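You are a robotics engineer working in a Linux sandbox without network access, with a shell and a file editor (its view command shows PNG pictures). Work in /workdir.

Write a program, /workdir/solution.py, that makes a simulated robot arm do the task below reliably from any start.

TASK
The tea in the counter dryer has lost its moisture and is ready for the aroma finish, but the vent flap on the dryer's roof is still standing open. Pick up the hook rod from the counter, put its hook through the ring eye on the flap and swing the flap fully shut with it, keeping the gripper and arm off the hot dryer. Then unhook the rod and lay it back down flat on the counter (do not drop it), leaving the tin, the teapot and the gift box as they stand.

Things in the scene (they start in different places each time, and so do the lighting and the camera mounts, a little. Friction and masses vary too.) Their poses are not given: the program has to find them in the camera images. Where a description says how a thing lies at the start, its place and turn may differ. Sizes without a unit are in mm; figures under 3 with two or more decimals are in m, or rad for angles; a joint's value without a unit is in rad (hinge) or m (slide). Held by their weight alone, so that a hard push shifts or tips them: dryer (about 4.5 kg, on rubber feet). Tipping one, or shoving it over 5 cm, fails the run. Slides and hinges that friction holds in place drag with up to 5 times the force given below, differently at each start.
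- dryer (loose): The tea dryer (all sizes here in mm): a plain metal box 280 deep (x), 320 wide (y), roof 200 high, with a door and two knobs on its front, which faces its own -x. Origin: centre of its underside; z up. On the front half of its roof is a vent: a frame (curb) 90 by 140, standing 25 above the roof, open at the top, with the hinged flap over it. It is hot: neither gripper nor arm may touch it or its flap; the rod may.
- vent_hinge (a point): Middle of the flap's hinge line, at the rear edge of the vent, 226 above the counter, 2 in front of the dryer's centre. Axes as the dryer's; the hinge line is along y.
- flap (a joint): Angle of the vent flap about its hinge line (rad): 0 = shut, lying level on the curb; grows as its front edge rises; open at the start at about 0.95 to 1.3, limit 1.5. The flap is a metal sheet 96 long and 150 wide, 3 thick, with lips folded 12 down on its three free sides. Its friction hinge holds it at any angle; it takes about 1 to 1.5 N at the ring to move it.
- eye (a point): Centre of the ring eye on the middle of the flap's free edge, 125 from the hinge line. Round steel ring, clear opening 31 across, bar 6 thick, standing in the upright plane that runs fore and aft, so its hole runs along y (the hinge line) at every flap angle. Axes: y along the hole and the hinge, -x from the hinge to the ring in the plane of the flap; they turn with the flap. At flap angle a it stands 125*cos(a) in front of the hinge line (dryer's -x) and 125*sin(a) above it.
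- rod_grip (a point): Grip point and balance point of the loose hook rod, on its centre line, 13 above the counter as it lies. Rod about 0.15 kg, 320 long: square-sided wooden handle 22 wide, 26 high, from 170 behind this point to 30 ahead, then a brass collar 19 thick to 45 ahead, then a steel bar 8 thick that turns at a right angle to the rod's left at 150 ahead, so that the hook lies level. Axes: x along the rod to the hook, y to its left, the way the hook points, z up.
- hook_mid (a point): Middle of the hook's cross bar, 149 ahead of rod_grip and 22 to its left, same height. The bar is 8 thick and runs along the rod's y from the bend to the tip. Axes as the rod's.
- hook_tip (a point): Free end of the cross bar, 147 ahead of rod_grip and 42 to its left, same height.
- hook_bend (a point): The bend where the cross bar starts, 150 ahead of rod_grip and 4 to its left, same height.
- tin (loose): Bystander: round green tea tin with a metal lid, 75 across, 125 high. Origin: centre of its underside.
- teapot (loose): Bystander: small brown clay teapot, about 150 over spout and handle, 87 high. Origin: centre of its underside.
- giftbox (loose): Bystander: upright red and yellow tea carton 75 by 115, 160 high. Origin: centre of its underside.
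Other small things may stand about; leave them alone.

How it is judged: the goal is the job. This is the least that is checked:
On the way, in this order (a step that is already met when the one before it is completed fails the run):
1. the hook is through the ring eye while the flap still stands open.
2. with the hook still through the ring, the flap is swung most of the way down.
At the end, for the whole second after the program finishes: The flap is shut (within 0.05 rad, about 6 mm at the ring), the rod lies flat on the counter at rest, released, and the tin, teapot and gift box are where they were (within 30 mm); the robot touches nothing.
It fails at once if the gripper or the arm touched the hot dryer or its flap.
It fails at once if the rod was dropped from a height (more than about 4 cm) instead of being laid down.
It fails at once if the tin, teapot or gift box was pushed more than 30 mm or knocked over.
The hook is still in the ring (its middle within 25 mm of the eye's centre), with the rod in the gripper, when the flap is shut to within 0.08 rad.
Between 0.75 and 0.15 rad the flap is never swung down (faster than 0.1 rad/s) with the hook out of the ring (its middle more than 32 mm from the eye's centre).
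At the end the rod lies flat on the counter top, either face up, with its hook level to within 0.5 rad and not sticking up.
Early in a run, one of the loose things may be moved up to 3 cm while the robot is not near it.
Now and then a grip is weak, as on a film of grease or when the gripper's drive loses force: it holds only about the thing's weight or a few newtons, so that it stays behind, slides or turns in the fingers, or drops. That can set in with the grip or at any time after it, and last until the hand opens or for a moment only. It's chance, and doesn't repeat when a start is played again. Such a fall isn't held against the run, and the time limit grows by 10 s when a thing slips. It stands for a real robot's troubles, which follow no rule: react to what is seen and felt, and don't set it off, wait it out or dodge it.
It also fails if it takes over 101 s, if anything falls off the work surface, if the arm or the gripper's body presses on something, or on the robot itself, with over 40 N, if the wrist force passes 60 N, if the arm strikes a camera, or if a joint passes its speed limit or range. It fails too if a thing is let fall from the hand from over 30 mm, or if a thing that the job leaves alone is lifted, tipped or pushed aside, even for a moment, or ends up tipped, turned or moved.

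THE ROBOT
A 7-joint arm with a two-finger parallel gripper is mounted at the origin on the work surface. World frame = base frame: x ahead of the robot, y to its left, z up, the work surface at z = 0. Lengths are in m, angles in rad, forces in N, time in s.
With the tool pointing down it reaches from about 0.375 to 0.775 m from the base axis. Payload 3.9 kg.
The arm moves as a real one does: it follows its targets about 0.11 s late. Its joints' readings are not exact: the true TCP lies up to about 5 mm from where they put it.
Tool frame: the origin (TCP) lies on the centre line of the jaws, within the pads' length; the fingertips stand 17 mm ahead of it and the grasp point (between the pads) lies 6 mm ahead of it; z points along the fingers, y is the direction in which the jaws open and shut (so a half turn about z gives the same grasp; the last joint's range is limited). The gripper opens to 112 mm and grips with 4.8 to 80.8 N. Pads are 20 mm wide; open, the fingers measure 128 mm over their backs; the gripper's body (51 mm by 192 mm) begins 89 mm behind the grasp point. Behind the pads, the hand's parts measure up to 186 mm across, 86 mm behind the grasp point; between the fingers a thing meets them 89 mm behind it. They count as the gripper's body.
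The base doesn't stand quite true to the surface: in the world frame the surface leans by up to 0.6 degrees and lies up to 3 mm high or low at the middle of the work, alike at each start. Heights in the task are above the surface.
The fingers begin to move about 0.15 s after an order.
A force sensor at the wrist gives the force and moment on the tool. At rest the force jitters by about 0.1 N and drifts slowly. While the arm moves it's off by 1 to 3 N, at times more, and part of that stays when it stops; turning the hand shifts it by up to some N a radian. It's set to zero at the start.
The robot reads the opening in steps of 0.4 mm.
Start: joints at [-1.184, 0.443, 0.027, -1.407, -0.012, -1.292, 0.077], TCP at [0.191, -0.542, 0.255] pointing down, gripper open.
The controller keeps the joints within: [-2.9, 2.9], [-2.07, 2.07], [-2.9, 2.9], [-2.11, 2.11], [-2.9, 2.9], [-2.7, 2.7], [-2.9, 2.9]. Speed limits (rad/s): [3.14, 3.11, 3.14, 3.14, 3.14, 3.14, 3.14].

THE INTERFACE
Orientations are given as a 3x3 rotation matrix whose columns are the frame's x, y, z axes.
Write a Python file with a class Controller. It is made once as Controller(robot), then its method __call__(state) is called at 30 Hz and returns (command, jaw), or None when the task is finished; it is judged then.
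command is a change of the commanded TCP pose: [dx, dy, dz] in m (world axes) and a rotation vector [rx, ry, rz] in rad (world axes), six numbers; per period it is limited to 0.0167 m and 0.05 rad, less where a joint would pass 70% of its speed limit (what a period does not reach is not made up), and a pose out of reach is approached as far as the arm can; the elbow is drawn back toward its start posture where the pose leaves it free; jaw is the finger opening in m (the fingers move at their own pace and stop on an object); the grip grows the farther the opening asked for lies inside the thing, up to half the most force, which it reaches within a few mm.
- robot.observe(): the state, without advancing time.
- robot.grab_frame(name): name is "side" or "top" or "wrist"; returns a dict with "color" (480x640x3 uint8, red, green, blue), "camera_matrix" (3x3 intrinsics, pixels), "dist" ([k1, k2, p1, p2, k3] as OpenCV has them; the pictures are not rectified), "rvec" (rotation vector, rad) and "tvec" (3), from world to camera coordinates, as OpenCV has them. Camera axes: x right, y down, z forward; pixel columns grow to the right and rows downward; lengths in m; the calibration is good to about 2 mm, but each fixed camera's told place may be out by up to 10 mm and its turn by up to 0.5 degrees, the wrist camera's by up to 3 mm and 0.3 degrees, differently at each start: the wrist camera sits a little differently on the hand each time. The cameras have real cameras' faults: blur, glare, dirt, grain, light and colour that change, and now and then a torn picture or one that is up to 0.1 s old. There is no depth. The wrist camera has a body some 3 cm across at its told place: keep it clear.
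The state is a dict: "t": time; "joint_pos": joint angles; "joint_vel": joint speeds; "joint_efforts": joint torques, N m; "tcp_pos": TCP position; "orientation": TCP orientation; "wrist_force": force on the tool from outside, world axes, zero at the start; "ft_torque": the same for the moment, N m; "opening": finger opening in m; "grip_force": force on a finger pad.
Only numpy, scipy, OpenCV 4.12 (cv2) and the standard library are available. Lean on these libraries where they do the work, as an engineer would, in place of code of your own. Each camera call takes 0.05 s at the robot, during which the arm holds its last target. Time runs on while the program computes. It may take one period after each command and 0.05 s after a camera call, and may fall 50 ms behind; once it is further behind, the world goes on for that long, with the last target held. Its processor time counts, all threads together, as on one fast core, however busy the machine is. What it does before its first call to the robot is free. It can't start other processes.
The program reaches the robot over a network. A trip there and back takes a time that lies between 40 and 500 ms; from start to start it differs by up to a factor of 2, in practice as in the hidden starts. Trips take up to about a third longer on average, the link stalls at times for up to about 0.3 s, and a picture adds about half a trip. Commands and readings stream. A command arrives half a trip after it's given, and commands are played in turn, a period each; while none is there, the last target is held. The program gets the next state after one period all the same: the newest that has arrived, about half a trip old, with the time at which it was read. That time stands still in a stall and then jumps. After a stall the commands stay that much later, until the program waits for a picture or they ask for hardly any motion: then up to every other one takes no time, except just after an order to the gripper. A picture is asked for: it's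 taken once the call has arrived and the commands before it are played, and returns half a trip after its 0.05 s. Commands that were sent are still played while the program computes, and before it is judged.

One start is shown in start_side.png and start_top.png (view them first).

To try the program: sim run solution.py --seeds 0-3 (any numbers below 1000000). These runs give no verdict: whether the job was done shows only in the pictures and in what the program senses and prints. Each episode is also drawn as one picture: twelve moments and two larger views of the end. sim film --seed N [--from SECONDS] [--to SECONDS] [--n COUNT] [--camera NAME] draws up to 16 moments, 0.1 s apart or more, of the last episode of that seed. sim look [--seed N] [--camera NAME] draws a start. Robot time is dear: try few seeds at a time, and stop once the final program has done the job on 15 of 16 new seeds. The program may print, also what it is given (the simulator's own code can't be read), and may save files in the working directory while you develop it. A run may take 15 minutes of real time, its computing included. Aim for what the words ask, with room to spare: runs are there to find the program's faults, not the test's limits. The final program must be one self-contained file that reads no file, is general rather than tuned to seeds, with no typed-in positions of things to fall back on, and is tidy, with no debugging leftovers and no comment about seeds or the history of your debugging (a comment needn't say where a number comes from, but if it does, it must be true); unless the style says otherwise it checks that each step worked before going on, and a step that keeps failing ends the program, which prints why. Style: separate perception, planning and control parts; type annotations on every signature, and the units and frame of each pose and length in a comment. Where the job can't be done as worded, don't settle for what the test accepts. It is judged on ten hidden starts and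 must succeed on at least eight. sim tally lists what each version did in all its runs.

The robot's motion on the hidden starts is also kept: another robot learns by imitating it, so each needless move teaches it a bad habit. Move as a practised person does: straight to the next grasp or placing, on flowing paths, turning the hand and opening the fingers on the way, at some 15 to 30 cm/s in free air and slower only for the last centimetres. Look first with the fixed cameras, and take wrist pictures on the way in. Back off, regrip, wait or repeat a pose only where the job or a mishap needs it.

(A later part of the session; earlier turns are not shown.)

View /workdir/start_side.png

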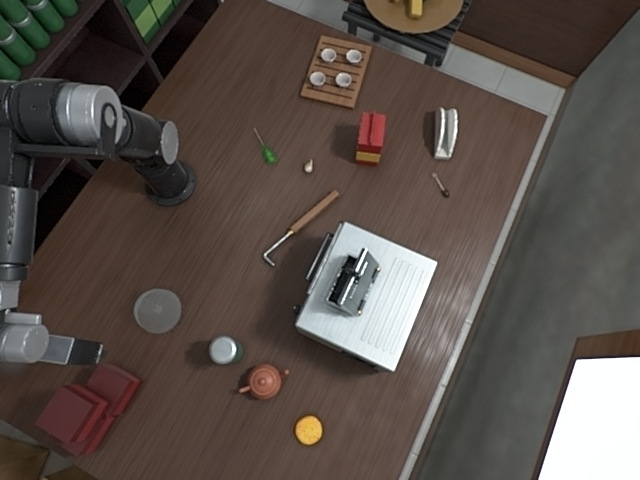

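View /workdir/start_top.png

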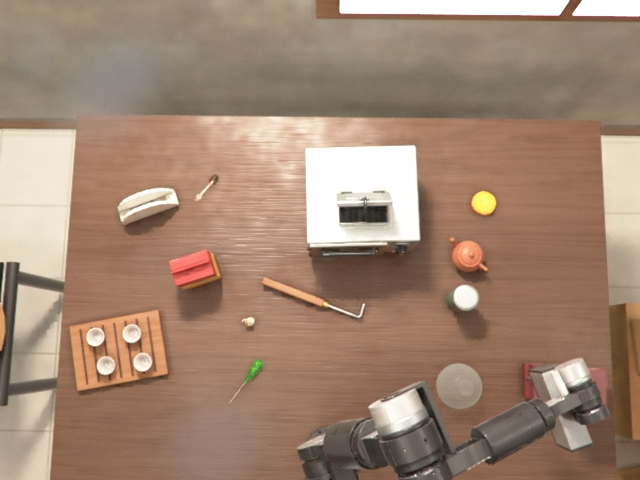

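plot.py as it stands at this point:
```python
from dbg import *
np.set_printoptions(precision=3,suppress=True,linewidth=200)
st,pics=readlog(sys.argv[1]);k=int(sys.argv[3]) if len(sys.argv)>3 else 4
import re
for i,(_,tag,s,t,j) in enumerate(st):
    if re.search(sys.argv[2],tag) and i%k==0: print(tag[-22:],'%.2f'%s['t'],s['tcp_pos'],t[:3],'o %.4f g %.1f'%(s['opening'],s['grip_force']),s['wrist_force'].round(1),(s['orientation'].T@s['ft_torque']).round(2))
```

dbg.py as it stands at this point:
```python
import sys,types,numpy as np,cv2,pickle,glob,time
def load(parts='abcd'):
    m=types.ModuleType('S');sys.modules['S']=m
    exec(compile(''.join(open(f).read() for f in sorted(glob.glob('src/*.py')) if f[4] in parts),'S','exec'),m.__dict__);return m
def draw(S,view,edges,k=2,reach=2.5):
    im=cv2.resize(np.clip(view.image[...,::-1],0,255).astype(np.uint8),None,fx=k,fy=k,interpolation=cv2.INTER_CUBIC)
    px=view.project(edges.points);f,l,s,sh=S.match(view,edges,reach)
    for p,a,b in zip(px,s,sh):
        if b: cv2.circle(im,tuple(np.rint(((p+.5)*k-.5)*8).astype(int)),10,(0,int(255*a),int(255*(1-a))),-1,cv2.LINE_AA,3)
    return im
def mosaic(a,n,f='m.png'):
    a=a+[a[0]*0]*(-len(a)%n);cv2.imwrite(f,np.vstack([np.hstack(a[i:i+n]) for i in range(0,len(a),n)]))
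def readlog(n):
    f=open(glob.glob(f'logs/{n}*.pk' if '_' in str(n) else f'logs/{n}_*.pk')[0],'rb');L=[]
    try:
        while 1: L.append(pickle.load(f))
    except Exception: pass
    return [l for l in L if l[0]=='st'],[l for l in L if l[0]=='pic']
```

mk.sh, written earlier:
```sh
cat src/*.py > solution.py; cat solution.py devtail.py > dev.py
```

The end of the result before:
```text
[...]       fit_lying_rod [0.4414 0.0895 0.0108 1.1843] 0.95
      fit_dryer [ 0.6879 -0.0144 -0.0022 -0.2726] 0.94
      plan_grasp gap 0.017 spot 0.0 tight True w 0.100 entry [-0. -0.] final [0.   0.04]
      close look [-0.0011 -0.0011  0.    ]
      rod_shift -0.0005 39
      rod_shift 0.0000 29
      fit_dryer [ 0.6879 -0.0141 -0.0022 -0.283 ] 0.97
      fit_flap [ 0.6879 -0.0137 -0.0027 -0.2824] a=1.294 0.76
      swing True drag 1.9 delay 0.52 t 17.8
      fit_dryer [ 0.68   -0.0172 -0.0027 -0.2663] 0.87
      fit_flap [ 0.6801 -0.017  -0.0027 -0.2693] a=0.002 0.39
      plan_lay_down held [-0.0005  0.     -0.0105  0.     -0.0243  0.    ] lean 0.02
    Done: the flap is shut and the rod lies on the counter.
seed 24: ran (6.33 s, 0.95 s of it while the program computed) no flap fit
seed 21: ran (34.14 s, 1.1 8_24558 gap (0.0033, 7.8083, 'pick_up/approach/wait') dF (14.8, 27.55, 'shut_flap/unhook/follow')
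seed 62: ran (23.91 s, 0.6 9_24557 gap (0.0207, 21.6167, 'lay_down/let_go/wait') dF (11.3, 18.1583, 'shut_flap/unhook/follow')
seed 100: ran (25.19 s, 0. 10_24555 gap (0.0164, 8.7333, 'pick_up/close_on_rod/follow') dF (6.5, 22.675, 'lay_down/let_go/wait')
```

```bash
cd /workdir; python3 plot.py 9 'shut_flap/follow' 3 | cut -c10- | head -22; cat > t7.py <<'E'
from dbg import *
S=load('abc');np.set_printoptions(precision=4,suppress=True,linewidth=200)
def wv(p,cs):
    v=S.View(p[2]);h=S.hand_of(v,0);v.centre+=S.axes(h)@cs;S.hide_hand(v,h,p[3]['opening']);return v,h
out=[]
for n,cs,Ds in [(8,[-.0016,-.0002,-.0036],[(.774,.0984,-.0044,-.2536),(.7707,.084,-.0052,-.2551)]),(9,[.0018,-.0011,-.0009],[(.7599,-.0479,-.0006,-.137),(.7627,-.0391,-.0009,-.1377)])]:
    v,h=wv(readlog(n)[1][2],cs)
    for D in Ds: out.append(draw(S,v,S.dryer_edges(True).placed(S.pose(*D)),1.4))
mosaic(out,2,'m2.png')
P=readlog(9)[1];cv2.imwrite('m.png',np.hstack([cv2.resize(p[2]['color'][170:330,220:330,::-1],None,fx=5,fy=5,interpolation=cv2.INTER_CUBIC) for p in P[3:5]]))
E
python3 t7.py
```

View /workdir/m2.png

View /workdir/m.png

```text
t_flap/follow 8.14 [0.442 0.042 0.023] [0.441 0.042 0.026] o 0.0218 g 40.4 [ 1.7 -2.1 -0.5] [-0.07 -0.03 -0.01]
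t_flap/follow 8.27 [0.442 0.042 0.023] [0.438 0.043 0.036] o 0.0218 g 40.4 [ 1.7 -2.1 -0.9] [-0.05 -0.01  0.  ]
t_flap/follow 8.37 [0.442 0.042 0.023] [0.434 0.043 0.052] o 0.0218 g 40.4 [ 1.8 -2.2 -1.2] [-0.04 -0.02  0.01]
t_flap/follow 8.47 [0.441 0.042 0.023] [0.428 0.044 0.075] o 0.0218 g 40.4 [ 1.8 -2.1 -1. ] [0.   0.06 0.02]
t_flap/follow 8.55 [0.439 0.042 0.024] [0.422 0.045 0.102] o 0.0218 g 40.4 [ 1.2 -1.9 -2.8] [-0.02  0.04  0.01]
t_flap/follow 8.68 [0.436 0.042 0.036] [0.417 0.045 0.129] o 0.0218 g 40.4 [ 2.7 -2.3 -3.1] [-0.    0.07  0.01]
t_flap/follow 8.77 [0.432 0.042 0.052] [0.413 0.046 0.157] o 0.0218 g 40.4 [ 1.4 -2.5 -2.1] [0.01 0.08 0.01]
t_flap/follow 8.86 [0.426 0.043 0.073] [0.412 0.046 0.184] o 0.0218 g 40.4 [-0.2 -3.2 -3.6] [-0.03  0.02  0.01]
t_flap/follow 8.94 [0.422 0.044 0.095] [0.412 0.046 0.212] o 0.0218 g 40.4 [ 2.8 -3.5 -1.5] [-0.01  0.02  0.01]
t_flap/follow 9.04 [0.417 0.045 0.123] [0.412 0.046 0.239] o 0.0218 g 40.4 [ 0.7 -2.9 -2.4] [-0.03 -0.    0.01]
t_flap/follow 9.15 [0.413 0.045 0.153] [0.413 0.045 0.267] o 0.0218 g 40.4 [ 0.1 -2.6 -0.8] [-0.02 -0.01  0.01]
t_flap/follow 9.26 [0.412 0.046 0.182] [0.419 0.041 0.294] o 0.0218 g 40.4 [ 2.5 -1.5 -0.4] [-0.02  0.01  0.01]
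t_flap/follow 9.35 [0.412 0.046 0.208] [0.428 0.033 0.318] o 0.0218 g 40.4 [ 2.4 -2.7 -0.4] [-0.02  0.03  0.01]
t_flap/follow 9.46 [0.412 0.046 0.238] [0.441 0.022 0.34 ] o 0.0218 g 40.4 [ 3.3 -2.1  1.8] [-0.01  0.01  0.01]
t_flap/follow 9.57 [0.413 0.046 0.267] [0.457 0.008 0.357] o 0.0218 g 40.4 [-0.7 -1.5 -1.7] [-0.03 -0.02  0.01]
t_flap/follow 9.67 [0.418 0.044 0.294] [ 0.475 -0.007  0.371] o 0.0218 g 40.4 [ 1.1 -1.4 -2.5] [ 0.03 -0.06  0.01]
t_flap/follow 9.76 [0.427 0.039 0.317] [ 0.493 -0.022  0.385] o 0.0218 g 40.4 [-0.2  0.2 -0.5] [ 0.05 -0.08  0.01]
t_flap/follow 9.87 [0.441 0.027 0.343] [ 0.511 -0.037  0.398] o 0.0218 g 40.4 [ 0.5 -1.9  1. ] [-0.01 -0.08  0.01]
t_flap/follow 9.94 [0.452 0.017 0.357] [ 0.53  -0.053  0.409] o 0.0218 g 40.4 [ 1.6 -1.9  0.3] [-0.02 -0.07  0.01]
t_flap/follow 10.03 [0.468 0.004 0.37 ] [ 0.548 -0.069  0.417] o 0.0218 g 40.4 [ 2.5 -3.7 -1.2] [-0.06  0.02  0.01]
t_flap/follow 10.17 [ 0.489 -0.014  0.387] [ 0.563 -0.081  0.422] o 0.0218 g 40.4 [ 2.  -1.7 -3.3] [-0.02 -0.12  0.01]
t_flap/follow 10.27 [ 0.507 -0.03   0.4  ] [ 0.572 -0.088  0.425] o 0.0218 g 40.4 [ 1.9 -2.7 -0.9] [-0.   -0.12  0.01]
```

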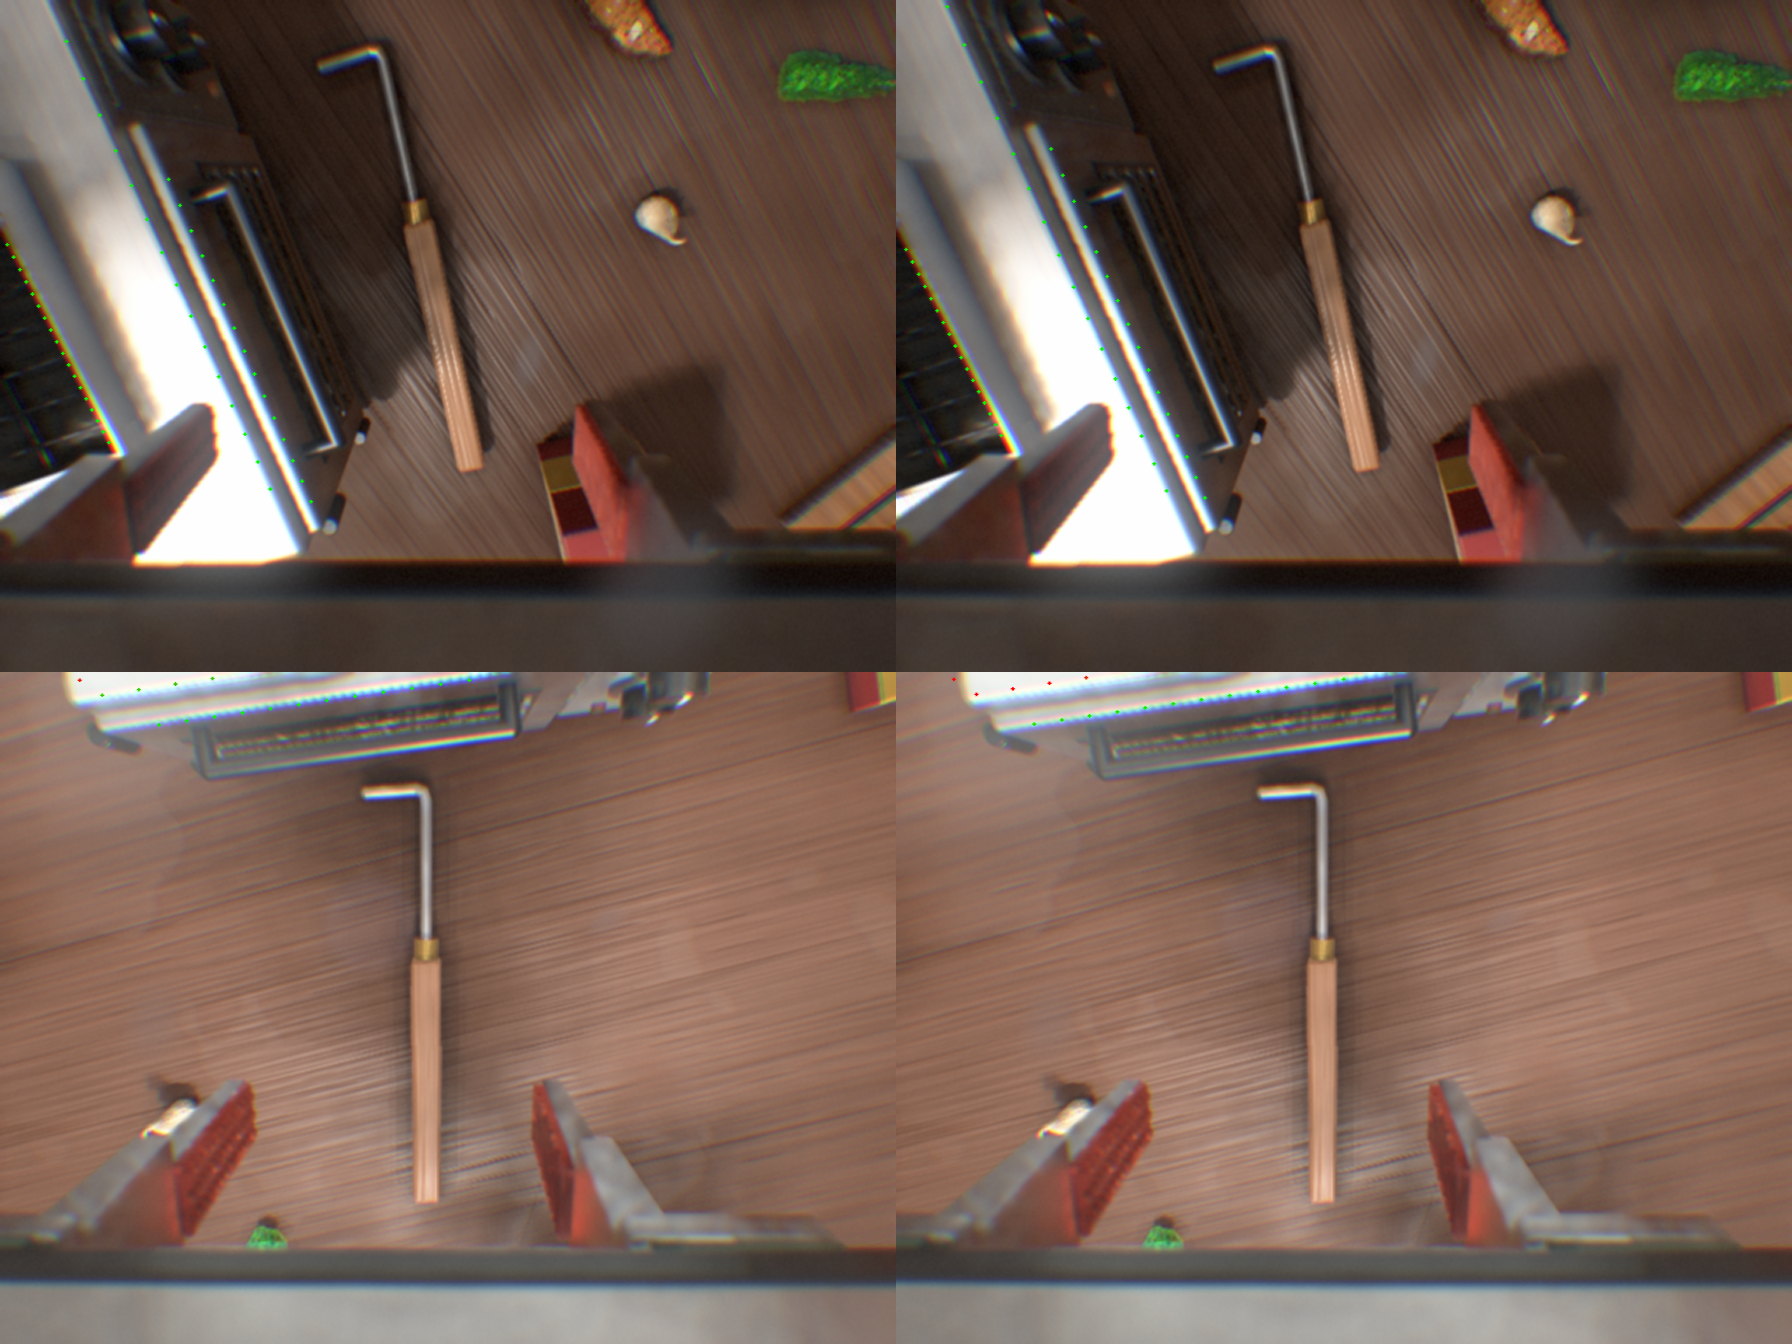

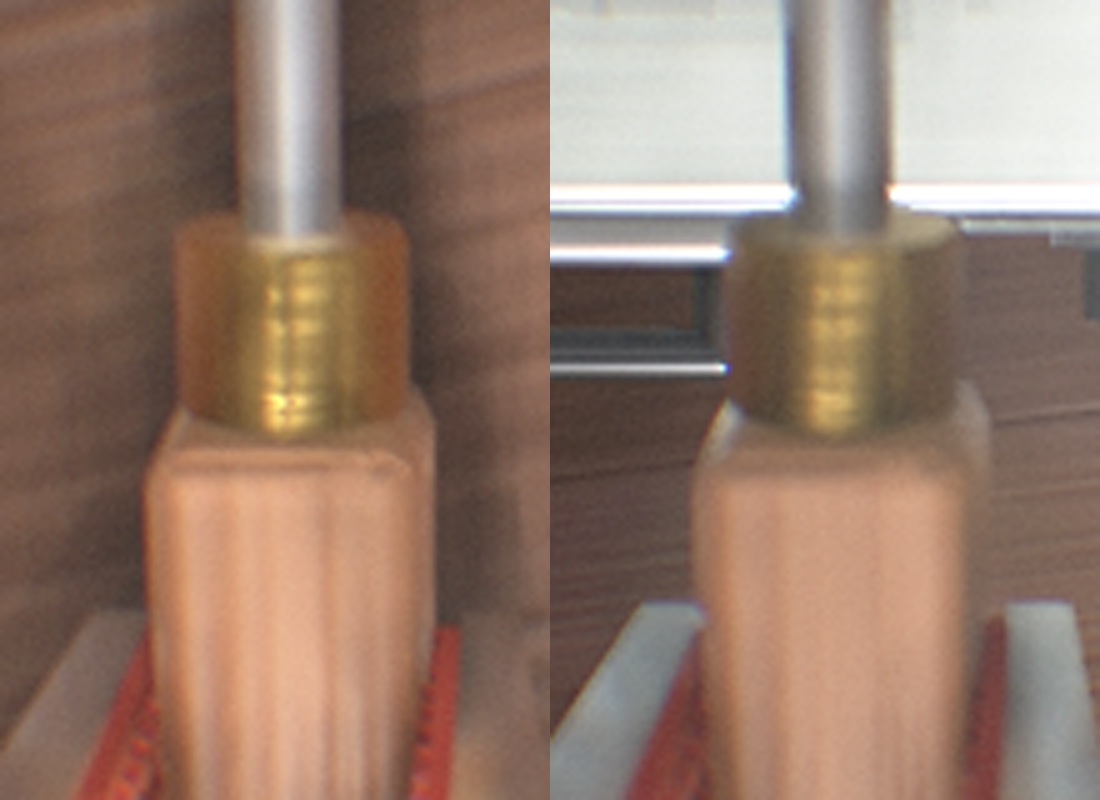

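```bash
cd /workdir && cat mk.sh && wc -l src/*.py && cat src/a_geometry.py src/b_perception.py
```

```bash
cd /workdir && cat src/c_planning.py src/d_control.py
```

```bash
cd /workdir && cat src/e_task.py devtail.py gap.py dbg.py ed.py; sim tally
```

```text
cat src/*.py > solution.py; cat solution.py devtail.py > dev.py
  111 src/a_geometry.py
  432 src/b_perception.py
  425 src/c_planning.py
  109 src/d_control.py
  396 src/e_task.py
 1473 total
"""Shut the tea dryer's vent flap with the hook rod, then lay the rod back down.

Units are m, rad, N and s. A pose is [x, y, z, yaw, pitch, roll], turned about z, then y, then x.
Frames:
  world  the robot's base frame.
  hand   origin at the TCP, x toward the wrist camera, y along the jaws, z from the fingers to the
         wrist (the tool frame turned over, so that a hand pointing down has no pitch or roll).
  rod    origin at rod_grip, x toward the hook, y the way the hook points.
  dryer  origin at the centre of its underside, x to its back, z up.
"""
from __future__ import annotations

from collections import deque
from dataclasses import dataclass, replace
from itertools import product
from typing import Any, Callable, Generator, Sequence

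import cv2
import numpy as np
from scipy.ndimage import distance_transform_edt
from scipy.optimize import least_squares
from scipy.spatial.transform import Rotation

cv2.setNumThreads(1)

Array = np.ndarray
Vector = Sequence[float] | Array
Command = tuple[Array, float]  # TCP step (m and rad, world axes) and jaw opening (m)
Steps = Generator[Command, None, Any]

# ======================================================================================
# Geometry
# ======================================================================================

TURN_OVER = np.diag([1.0, -1.0, -1.0])  # between the tool's and the hand's axes

# Hand, in m in the hand frame.
CAMERA_MOUNT = np.array([0.0801, -0.0170, 0.1740, -1.5716, 0.0003, 2.8773])  # its told pose
FINGERTIP = 0.017  # below the TCP
PAD_HALF = 0.010
JAW_MAX = 0.112

# Rod, in m in the rod frame.
HANDLE_BUTT, HANDLE_FRONT, COLLAR_FRONT = -0.170, 0.030, 0.045
HANDLE_HALF_WIDTH, HANDLE_HALF_HEIGHT = 0.011, 0.013
COLLAR_RADIUS, BAR_RADIUS = 0.0095, 0.004
HOOK_BEND = np.array([0.150, 0.004, 0.0])
HOOK_MID = np.array([0.149, 0.022, 0.0])
HOOK_TIP = np.array([0.147, 0.042, 0.0])

# Dryer, in m in the dryer frame.
DRYER_HALF_DEPTH, DRYER_HALF_WIDTH, ROOF = 0.140, 0.160, 0.200
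DOOR_FACE, DOOR_TOP = -0.150, 0.188
VENT_FRONT, VENT_HALF_WIDTH, VENT_TOP = -0.089, 0.067, 0.225  # the opening inside the curb
HINGE = np.array([-0.002, 0.0, 0.226])
FLAP_LENGTH, FLAP_HALF_WIDTH, FLAP_LIP = 0.096, 0.075, 0.012
EYE_ARM, RING_RADIUS, RING_BAR_RADIUS = 0.125, 0.0185, 0.003
RING_PLAY = RING_RADIUS - RING_BAR_RADIUS - BAR_RADIUS  # hook's free travel from the eye's centre


def pose(x: float = 0.0, y: float = 0.0, z: float = 0.0,
         yaw: float = 0.0, pitch: float = 0.0, roll: float = 0.0) -> Array:
    """A pose (m, rad) from its named parts."""
    return np.array([x, y, z, yaw, pitch, roll], float)


def axes(frame: Array) -> Array:
    """The rotation matrix of a pose."""
    yaw, pitch, roll = (cv2.Rodrigues(axis * angle)[0]
                        for axis, angle in zip(np.eye(3)[::-1], frame[3:6]))
    return yaw @ pitch @ roll


def pose_from(position: Array, rotation: Array, near_yaw: float) -> Array:
    """The pose with this position (m) and rotation matrix, its yaw within pi of near_yaw."""
    yaw, roll = np.arctan2(rotation[1, 0], rotation[0, 0]), np.arctan2(*rotation[2, 1:])
    pitch = -np.arcsin(np.clip(rotation[2, 0], -1, 1))
    return np.r_[position, near_yaw + wrap(yaw - near_yaw), pitch, roll]


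def wrap(angle: float) -> float:
    """The same angle (rad) within -pi..pi."""
    return (angle + np.pi) % (2 * np.pi) - np.pi


def place(frame: Array, points: Vector) -> Array:
    """Points (m) given in a frame, expressed in the frame's parent."""
    return np.asarray(points) @ axes(frame).T + frame[:3]


def compose(outer: Array, inner: Array) -> Array:
    """The pose `inner`, given in the frame `outer`, expressed in outer's parent."""
    return pose_from(place(outer, inner[:3]), axes(outer) @ axes(inner), outer[3] + inner[3])


def invert(frame: Array) -> Array:
    """The pose of a frame's parent in that frame."""
    back = axes(frame).T
    return pose_from(-back @ frame[:3], back, -frame[3])


def flap_frame(angle: float) -> Array:
    """Pose of the flap in the dryer frame: origin on the hinge, -x toward the ring."""
    return pose(*HINGE, pitch=angle)


def eye_centre(angle: float) -> Array:
    """Centre of the ring (m, dryer frame) at a flap angle (rad)."""
    return place(flap_frame(angle), [-EYE_ARM, 0.0, 0.0])


# ======================================================================================
# Perception
# ======================================================================================

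# Weights on red, green, blue by which one side of an edge stands out from the other.
BRIGHT = (1 / 3, 1 / 3, 1 / 3)
DARK = (-1 / 3, -1 / 3, -1 / 3)
WOOD = (1.0, 0.0, -0.7)
BRASS = (0.0, 1.0, -1.0)
RED = (0.7, -1.0, 0.0)
ANY = (0.0, 0.0, 0.0)

COARSE, FINE = (3.0, 2.0), (7.0, 4.0, 2.5)  # pixels searched in turn in a fixed or a wrist picture
WORK_CENTRE = np.array([0.55, 0.0])  # m, world: middle of the arm's reach, where searches centre


class View:
    """One picture with its calibration and a mask of the pixels that show the scene."""

    def __init__(self, frame: dict[str, Any]) -> None:
        self.image = cv2.GaussianBlur(frame["color"].astype(np.float32), (0, 0), 0.7)
        self.matrix = np.asarray(frame["camera_matrix"], float)
        self.distortion = np.asarray(frame["dist"], float)
        self.rotation = cv2.Rodrigues(np.asarray(frame["rvec"], float))[0]  # world to camera
        self.centre = -self.rotation.T @ np.ravel(frame["tvec"])  # m, world
        self.mask = np.zeros(self.image.shape[:2], np.uint8)
        self.mask[4:-4, 4:-4] = 1

    def project(self, points: Array) -> Array:
        """Pixels of points (m, world). Unlike cv2.projectPoints it spends no time on Jacobians."""
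        seen = (points - self.centre) @ self.rotation.T
        flat = seen[..., :2] / np.maximum(seen[..., 2:], 0.01)
        r2 = np.minimum((flat ** 2).sum(-1, keepdims=True), 1.0)
        k1, k2, _, _, k3 = self.distortion
        flat = flat * (1 + r2 * (k1 + r2 * (k2 + r2 * k3)))
        return flat * np.diag(self.matrix)[:2] + self.matrix[:2, 2]

    def colours(self, pixels: Array) -> Array:
        """Colours at a 2-D grid of pixels."""
        return cv2.remap(self.image, pixels.astype(np.float32), None, cv2.INTER_LINEAR,
                         borderMode=cv2.BORDER_REPLICATE)

    def shows(self, pixels: Array) -> Array:
        """1 where a 2-D grid of pixels lies in the unmasked picture, else 0."""
        return cv2.remap(self.mask, pixels.astype(np.float32), None, cv2.INTER_NEAREST)

    def hide(self, frame: Array, low: Vector, high: Vector) -> None:
        """Mask out a box with corners low and high (m) in a frame (pose, world)."""
        corners = self.project(place(frame, list(product(*zip(low, high)))))
        cv2.fillConvexPoly(self.mask, cv2.convexHull(corners.astype(np.int32)), 0)

    def plan(self, centre: Array, height: float, half: float, cell: float) -> tuple[Array, Array]:
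        """Colours and mask redrawn on a level plane about centre (m, world); columns run in x."""
        steps = np.arange(-round(half / cell), round(half / cell) + 1) * cell
        x, y = np.meshgrid(steps + centre[0], steps + centre[1])
        pixels = self.project(np.dstack([x, y, np.full_like(x, height)]))
        return self.colours(pixels), self.shows(pixels)


# ---- Coarse search: slide and turn a template over a plan view


def shifted(grid: Array, dx: float, dy: float) -> Array:
    """Each cell takes the value that lies dx columns and dy rows further on."""
    return np.roll(grid, (-round(dy), -round(dx)), (0, 1))


def search(layers: Array, template: Callable[[Array], Array], centre: Array, cell: float,
           yaws: Array, reach: float) -> tuple[Array, float]:
    """Best pose (world, level, z = 0) of a template within reach (m) of centre, and its score.

    Near ties go to the middle of the range searched.
    """
    size = layers.shape[0]
    middle = size // 2
    distance = np.hypot(*np.meshgrid(*[np.arange(size, dtype=np.float32) - middle] * 2)) * cell
    penalty = np.where(distance < reach, 0.03 * (distance / reach) ** 2, np.float32(9))
    best = (pose(*centre), -np.inf)
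    for yaw, off_middle in zip(yaws, np.linspace(-1, 1, len(yaws))):
        turn = cv2.getRotationMatrix2D((middle, middle), np.degrees(yaw), 1.0)
        turned = cv2.warpAffine(layers, turn, (size, size), borderMode=cv2.BORDER_REPLICATE)
        _, score, _, spot = cv2.minMaxLoc(template(turned) - penalty - 0.03 * float(off_middle) ** 2)
        if score > best[1]:
            offset = (np.array(spot) - middle) * cell
            best = (compose(pose(*centre, yaw=yaw), pose(*offset)), score)
    return best


def find_dryer(view: View, near: Array | None = None) -> tuple[Array, float]:
    """Rough pose (world) of the dryer from its bright roof's outline, and a score up to 1."""
    cell = 0.005 if near is None else 0.003
    depth, width = DRYER_HALF_DEPTH / cell, DRYER_HALF_WIDTH / cell

    def outline(layers: Array) -> Array:
        light, seen = layers[..., 0], layers[..., 1]
        along_x = seen * np.tanh((shifted(light, 1, 0) - shifted(light, -1, 0)) / 25)
        along_y = seen * np.tanh((shifted(light, 0, 1) - shifted(light, 0, -1)) / 25)
        ends = cv2.blur(along_x, (1, 2 * int(width) - 1))
        sides = cv2.blur(along_y, (2 * int(depth) - 1, 1))
        return (shifted(ends, -depth, 0) - shifted(ends, depth, 0)
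                + shifted(sides, 0, -width) - shifted(sides, 0, width)) / 4

    if near is None:
        centre, half, reach, yaws = WORK_CENTRE, 0.65, 0.45, np.arange(-0.8, 0.81, 0.04)
    else:
        centre, half, reach, yaws = near[:2], 0.25, 0.055, near[3] + np.arange(-3, 4) * 0.02
    colours, seen = view.plan(centre, ROOF, half, cell)
    layers = np.dstack([colours.mean(2), cv2.erode(seen, np.ones((3, 3)))])
    dryer, score = search(layers, outline, centre, cell, yaws, reach)
    dryer[2] = 0.0 if near is None else near[2]
    return dryer, score


def find_rod(view: View, near: Array | None = None) -> tuple[Array, float]:
    """Rough pose (world) of the rod lying on the counter, either face up, and a score up to 1."""
    cell = 0.003

    def ridge(grid: Array, dx: int, dy: int, contrast: float) -> Array:
        flanks = np.maximum(shifted(grid, dx, dy), shifted(grid, -dx, -dy))
        return np.tanh((grid - flanks) / contrast)

    def shaft(layers: Array) -> Array:
        wide = cv2.blur(layers, (5, 5))
        handle = ridge(wide[..., 1], 0, 7, 10) + 0.5 * ridge(wide[..., 0], 0, 7, 15)
        bar = ridge(cv2.blur(layers[..., 0], (5, 1)), 0, 3, 20)
        handle = cv2.blur(handle, (65, 1)) / 1.5
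        bar = cv2.dilate(cv2.blur(bar, (31, 1)), np.ones((3, 1)))
        cross = cv2.blur(ridge(cv2.blur(layers[..., 0], (1, 3)), 3, 0, 20), (1, 11))
        cross = shifted(cv2.dilate(cross, np.ones((3, 1))), HOOK_MID[0] / cell, 0)
        hook = np.maximum(shifted(cross, 0, 8), shifted(cross, 0, -8))
        return (0.5 * shifted(handle, (HANDLE_BUTT + HANDLE_FRONT) / 2 / cell, 0)
                + 0.35 * shifted(bar, (COLLAR_FRONT + HOOK_BEND[0]) / 2 / cell, 0) + 0.15 * hook)

    if near is None:
        centre, half, reach, yaws = WORK_CENTRE, 0.50, 0.38, np.arange(-np.pi, np.pi, 0.07)
    else:
        centre, half, reach, yaws = near[:2], 0.24, 0.06, near[3] + np.arange(-10, 11) * 0.03
    colours, _ = view.plan(centre, 0.02, half, cell)
    layers = np.dstack([colours.mean(2), colours[..., 0] - colours[..., 2]])
    rod, score = search(layers, shaft, centre, cell, yaws, reach)
    rod[2] = HANDLE_HALF_HEIGHT if near is None else near[2]
    return rod, score


# ---- Fine fit: pull a model's edges onto the picture's


@dataclass(frozen=True)
class Edges:
    """Samples on a model's lines. A step edge has its tint on its left, as seen from above;
    a round bar (radius above 0) has it between its two outlines."""

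    points: Array  # n x 3, m
    along: Array  # n x 3, unit directions
    tint: Array  # n x 3, colour weights
    radius: Array  # n, m

    def __add__(self, other: Edges) -> Edges:
        return Edges(*map(np.concatenate, zip(vars(self).values(), vars(other).values())))

    def placed(self, frame: Array) -> Edges:
        """These edges, given in a frame, expressed in the frame's parent."""
        turn = axes(frame).T
        return replace(self, points=self.points @ turn + frame[:3], along=self.along @ turn)


def line(start: Vector, end: Vector, count: int, tint: Vector, radius: float = 0.0) -> Edges:
    """Samples on a straight edge or bar from start to end (m)."""
    span = np.subtract(end, start)
    points = start + np.outer((np.arange(count) + 0.5) / count, span)
    return Edges(points, np.tile(span / np.linalg.norm(span), (count, 1)),
                 np.tile(tint, (count, 1)), np.full(count, radius))


def chain(corners: Sequence[Vector], counts: Sequence[int], tint: Vector,
          radius: float = 0.0) -> Edges:
    """Samples on the lines that join corners (m) in turn."""
    first, *rest = [line(a, b, n, tint, radius) for a, b, n in zip(corners, corners[1:], counts)]
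    return sum(rest, first)


def rod_edges() -> Edges:
    """The handle's outline, the collar's front and the steel bar (m, rod frame)."""
    w, h = HANDLE_HALF_WIDTH, HANDLE_HALF_HEIGHT - 0.001
    handle = chain([(HANDLE_FRONT, w, h), (HANDLE_BUTT, w, h), (HANDLE_BUTT, -w, h),
                    (HANDLE_FRONT, -w, h)], [30, 5, 30], WOOD)
    front = line((HANDLE_FRONT, -0.008, h), (HANDLE_FRONT, 0.008, h), 6, ANY)
    collar = line((COLLAR_FRONT, -0.005, 0.008), (COLLAR_FRONT, 0.005, 0.008), 6, BRASS)
    shaft = line((COLLAR_FRONT + 0.005, 0, 0), (HOOK_BEND[0] - 0.010, 0, 0), 24, ANY, BAR_RADIUS)
    hook = line(HOOK_BEND + (0, 0.006, 0), HOOK_TIP, 12, ANY, BAR_RADIUS)
    return handle + front + collar + shaft + hook


def dryer_edges(vent_open: bool, inset: float = 0.002) -> Edges:
    """The roof's outline, the door's top and the front of the dark vent (m, dryer frame).

    The roof's rim is rounded, so its bright part ends an inset (m) short of the walls.
    """
    d, w, z = DRYER_HALF_DEPTH - inset, DRYER_HALF_WIDTH - inset, ROOF
    roof = chain([(-d, -w, z), (d, -w, z), (d, w, z), (-d, w, z), (-d, -w, z)], [20] * 4, BRIGHT)
    x, y, z = VENT_FRONT, VENT_HALF_WIDTH, VENT_TOP
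    vent = chain([(x + 0.03, y, z), (x, y, z), (x, -y, z), (x + 0.03, -y, z)], [8, 24, 8], DARK)
    door = line((DOOR_FACE, 0.14, DOOR_TOP), (DOOR_FACE, -0.06, DOOR_TOP), 16, BRIGHT)
    return roof + door + vent if vent_open else roof + door


def flap_edges() -> Edges:
    """The flap's front lip and the dark ring (m, flap frame)."""
    x, y, top, low = -FLAP_LENGTH, FLAP_HALF_WIDTH, 0.0005, -FLAP_LIP - 0.0008
    lip = line((x, 0.04, low), (x, -0.04, low), 30, BRIGHT)
    rim = chain([(x / 3, y, top), (x, y, top), (x, -y, top), (x / 3, -y, top)], [8, 20, 8], ANY)
    turn = np.linspace(-2.2, 2.2, 25)
    ring = np.c_[-EYE_ARM - RING_RADIUS * np.cos(turn), 0 * turn, RING_RADIUS * np.sin(turn)]
    return lip + rim + chain(ring, [1] * 24, DARK, RING_BAR_RADIUS)


def pad_edges(opening: float) -> Edges:
    """The red pads' outlines against the scene (m, hand frame) at a jaw opening (m)."""
    x, y, z = PAD_HALF, opening / 2, -FINGERTIP
    return (chain([(-x, y, 0.015), (-x, y, z), (0.9 * x, y, z)], [12, 10], RED)
            + chain([(0.9 * x, -y, z), (-x, -y, z), (-x, -y, 0.015)], [10, 12], RED))


ROD_EDGES, FLAP_EDGES = rod_edges(), flap_edges()
VENT_SHOWS = 0.6  # rad, flap angle above which the vent shows from above


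def match(view: View, edges: Edges, reach: float) -> tuple[Array, Array, Array, Array]:
    """Look up to reach (pixels) across each sample (world) for its edge in the picture.

    Returns the pixels found, the directions searched, strengths (0..1) and which samples show.
    """
    pixels = view.project(edges.points)
    along = view.project(edges.points + 1e-4 * edges.along) - pixels
    along /= np.linalg.norm(along, axis=1, keepdims=True) + 1e-12
    left = np.c_[along[:, 1], -along[:, 0]]
    half = edges.radius * view.matrix[0, 0] / ((edges.points - view.centre) @ view.rotation[2])
    offsets = np.arange(-reach, reach + 0.01, 0.25)
    untinted = ~edges.tint.any(1, keepdims=True)

    def rise(shift: Array, sign: float) -> Array:
        spots = pixels[:, None] + (offsets + shift[:, None])[..., None] * left[:, None]
        change = sum(view.colours(spots + (left + k * along)[:, None])
                     - view.colours(spots - (left - k * along)[:, None]) for k in (-1, 1)) / 2
        return np.where(untinted, np.sqrt((change ** 2).mean(2)),
                        np.maximum(sign * np.einsum("nmc,nc->nm", change, edges.tint), 0))

    response = rise(-half, 1.0)
    response = np.where(half[:, None] > 0, np.sqrt(response * rise(half, -1.0)), response)
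    peak = np.argmax(response * np.exp(-0.5 * (offsets / reach) ** 2), axis=1)
    height = response[np.arange(len(peak)), peak]
    shown = view.shows(pixels[None])[0] > 0
    strength = shown * (np.abs(offsets[peak]) < reach) * height ** 2 / (height ** 2 + 8.0 ** 2)
    return pixels + offsets[peak, None] * left, left, strength, shown


def support(view: View, edges: Edges, reach: float = 2.0) -> float:
    """Share (0..1) of the visible samples (world) that have an edge within reach (pixels)."""
    _, _, strength, shown = match(view, edges, reach)
    return float(strength.sum() / max(shown.sum(), 20))


def fit(view: View, model: Callable[[Array], Edges], guess: Array, spread: Vector,
        reaches: Sequence[float]) -> tuple[Array, float]:
    """Parameters that lay a model (world) on the picture, and their support.

    spread is each parameter's standard deviation about the guess; 0 holds it fixed.
    """
    scale = np.diag(spread)[:, np.flatnonzero(spread)]
    change = np.zeros(scale.shape[1])
    for reach in reaches:
        values = guess + scale @ change
        edges = model(values)
        found, across, strength, _ = match(view, edges, reach)
        pixels = view.project(edges.points)
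        miss = ((pixels - found) * across).sum(1)
        slopes = np.array([((view.project(model(values + 0.01 * column).points) - pixels)
                            * across).sum(1) / 0.01 for column in scale.T]).T
        miss -= slopes @ change

        def residuals(x: Array) -> Array:
            error = miss + slopes @ x
            return np.r_[0.6 * strength * reach / 3 * np.arcsinh(error / (reach / 3)) /
                         np.sqrt(1 + np.abs(error) / reach), x]

        change = least_squares(residuals, change, method="lm", ftol=1e-4).x
    values = guess + scale @ change
    return values, support(view, model(values))


def fit_lying_rod(view: View, rough: Array, reaches: Sequence[float],
                  height_spread: float) -> tuple[Array, float]:
    """Pose (world) of the rod on the counter and its support; roll is pi if it lies face down."""
    spread = (0.01, 0.01, height_spread, 0.05, 0, 0)
    fits = [fit(view, lambda rod: turned_rod_edges(rod), np.r_[rough[:5], roll], spread, reaches)
            for roll in (0.0, np.pi)]
    return max(fits, key=lambda result: result[1] - 0.005 * result[0][5])


def turned_rod_edges(rod: Array) -> Edges:
    """The edges (world) of the rod at a pose (world), taken from whichever face is up."""
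    if np.cos(rod[5]) > 0:
        return ROD_EDGES.placed(rod)
    mirrored = replace(ROD_EDGES, points=ROD_EDGES.points * (1, 1, -1),
                       along=ROD_EDGES.along * (-1, -1, 1))
    return mirrored.placed(rod)


def fit_dryer(view: View, rough: Array, flap_angle: float,
              reaches: Sequence[float]) -> tuple[Array, float]:
    """Pose (world) of the dryer, at the height of the rough one, and its support.

    The rough pose may have taken the door's top for the roof's edge, so it is also tried set back.
    """
    edges = dryer_edges(flap_angle > VENT_SHOWS)
    starts = (compose(rough, pose(x=back)) for back in (0.0, 0.007, 0.014))
    return max((fit(view, edges.placed, start, (0.005, 0.01, 0, 0.012, 0, 0), reaches)
                for start in starts), key=lambda result: result[1])


def fit_flap(view: View, dryer: Array, span: tuple[float, float],
             reaches: Sequence[float]) -> tuple[Array, float, float]:
    """The dryer's refined pose (world), the flap's angle (rad) within a span, and its support."""

    def flap(values: Array) -> Edges:
        return FLAP_EDGES.placed(flap_frame(values[6])).placed(values)

    angles = np.arange(max(span[0], 0.0), min(span[1], 1.5), 0.015)
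    angle = angles[np.argmax([support(view, flap(np.r_[dryer, a]), reaches[-1]) for a in angles])]
    values, _ = fit(view, lambda v: flap(v) + dryer_edges(angle > VENT_SHOWS, v[7]).placed(v),
                    np.r_[dryer, angle, 0.002], (0.003, 0.003, 0.001, 0.01, 0, 0, 0.03, 0.002),
                    reaches)
    return values[:6], float(values[6]), support(view, flap(values))


def rod_shift(view: View, hand: Array, held: Array) -> tuple[float, float]:
    """How far (m) the brass collar shows ahead of where the rod's pose (hand frame) puts it.

    Also returns the collar's contrast in grey levels. A rod that slides or turns in the fingers
    shifts its collar in the picture.
    """
    shifts = np.arange(-0.035, 0.035, 0.00025)
    x, y = np.meshgrid(shifts, np.linspace(-0.004, 0.004, 9))
    level = compose(hand, np.r_[held[:4], 0, 0])

    def brass(ahead: float) -> Array:
        top = np.dstack([x + ahead, y, np.full_like(x, COLLAR_RADIUS)])
        return view.colours(view.project(place(level, top))).mean(0) @ BRASS

    front = brass(COLLAR_FRONT - 0.001) - brass(COLLAR_FRONT + 0.001)
    body = np.mean([brass(ahead) for ahead in np.arange(0.032, 0.044, 0.002)], axis=0)
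    contrast = body - np.maximum(brass(COLLAR_FRONT + 0.004), brass(HANDLE_FRONT - 0.005))
    best = np.argmax(front + contrast)
    return float(shifts[best]), float(contrast[best])


def camera_error(view: View, hand: Array, opening: float) -> Array | None:
    """How far (m, hand frame) the wrist camera sits from its told place, if the pads show it."""
    pads = pad_edges(opening)
    shift, quality = fit(view, lambda s: pads.placed(pose(*s)).placed(hand), np.zeros(3),
                         (0.003, 0.003, 0.002), (10, 5, 3))
    return -shift if quality > 0.6 and np.linalg.norm(shift) < 0.0045 else None


def hand_of(view: View, near_yaw: float) -> Array:
    """The hand's pose (world) when a wrist picture was taken."""
    rotation = view.rotation.T @ axes(CAMERA_MOUNT).T
    return pose_from(view.centre - rotation @ CAMERA_MOUNT[:3], rotation, near_yaw)


def hide_hand(view: View, hand: Array, opening: float) -> None:
    """Mask the gripper, at a pose (world) and jaw opening (m), out of a wrist picture."""
    view.hide(hand, (-0.026, -0.10, 0.080), (0.026, 0.10, 0.17))
    for side in (-1, 1):
        y = side * opening / 2
        view.hide(hand, (-0.012, y - side * 0.002, -0.018), (0.012, y + side * 0.011, 0.04))
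        view.hide(hand, (-0.015, y - side * 0.002, 0.035), (0.015, y + side * 0.015, 0.09))


def hide_held_rod(view: View, rod: Array) -> None:
    """Mask the rod, at a pose (world) in the hand, out of a wrist picture."""
    view.hide(rod, (-0.05, -0.014, -0.013), (COLLAR_FRONT + 0.002, 0.014, 0.013))
    view.hide(rod, (COLLAR_FRONT, -0.006, -0.004), (HOOK_BEND[0], 0.006, 0.004))


# ---- Everything else on the counter


@dataclass(frozen=True)
class Clutter:
    """Maps of the distance (m) to the nearest other thing, and to the nearest tall one."""

    centre: Array  # m, world
    cell: float  # m
    to_any: Array
    to_tall: Array

    def distance(self, points: Array) -> Array:
        """Distance (m) of points (m, world) from the clutter."""
        size = len(self.to_any)
        spots = np.rint((points[:, :2] - self.centre) / self.cell).astype(int) + size // 2
        column, row = np.clip(spots, 0, size - 1).T
        return np.minimum(np.maximum(self.to_any[row, column], points[:, 2] - 0.04),
                          np.maximum(self.to_tall[row, column], points[:, 2] - 0.16))


def find_clutter(view: View, dryer: Array, rod: Array) -> Clutter:
    """Map what stands out from the counter's colour, other than the dryer and rod (poses, world)."""
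    cell, half = 0.004, 0.5
    view.hide(dryer, (-0.19, -0.18, 0.0), (0.16, 0.18, ROOF))
    view.hide(rod, (HANDLE_BUTT - 0.01, -0.022, 0.0), (COLLAR_FRONT + 0.01, 0.022, 0.0))
    view.hide(rod, (COLLAR_FRONT, -0.05, 0.0), (HOOK_BEND[0] + 0.015, 0.05, 0.0))
    colours, seen = view.plan(WORK_CENTRE, 0.0, half, cell)
    lab = cv2.cvtColor(cv2.GaussianBlur(colours, (0, 0), 0.8).astype(np.uint8), cv2.COLOR_RGB2Lab)
    counter = cv2.medianBlur(lab, 61).astype(np.float32)
    difference, hue = lab - counter, counter[..., 1:] - 128
    # Shadow and sheen only wash out the counter's own hue, so that part does not count.
    washed = np.clip((difference[..., 1:] * hue).sum(2) / ((hue ** 2).sum(2) + 1), -0.6, 0)
    coloured = np.linalg.norm(difference[..., 1:] - washed[..., None] * hue, axis=2) > 7
    spots = cv2.morphologyEx(lab[..., 0], cv2.MORPH_TOPHAT, np.ones((27, 27)))
    things = seen * (coloured | ((spots > 32) & (difference[..., 0] > 22)))
    things = cv2.morphologyEx(things, cv2.MORPH_OPEN, np.ones((3, 3)))
    things = cv2.morphologyEx(things, cv2.MORPH_CLOSE, np.ones((5, 5)))
    # Things over 5 cm across count as tall. Their tops show further from the camera than they are.
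    tall = cv2.dilate(cv2.erode(things, np.ones((11, 11))), np.ones((17, 17))) & things
    below = (view.centre[:2] - WORK_CENTRE + half) / cell
    shrink = cv2.getRotationMatrix2D(tuple(below), 0.0, 1 - 0.13 / view.centre[2])
    tall |= cv2.warpAffine(tall, shrink, tall.shape, flags=cv2.INTER_NEAREST)
    return Clutter(WORK_CENTRE, cell, cell * distance_transform_edt(things == 0),
                   cell * distance_transform_edt(tall == 0))
```

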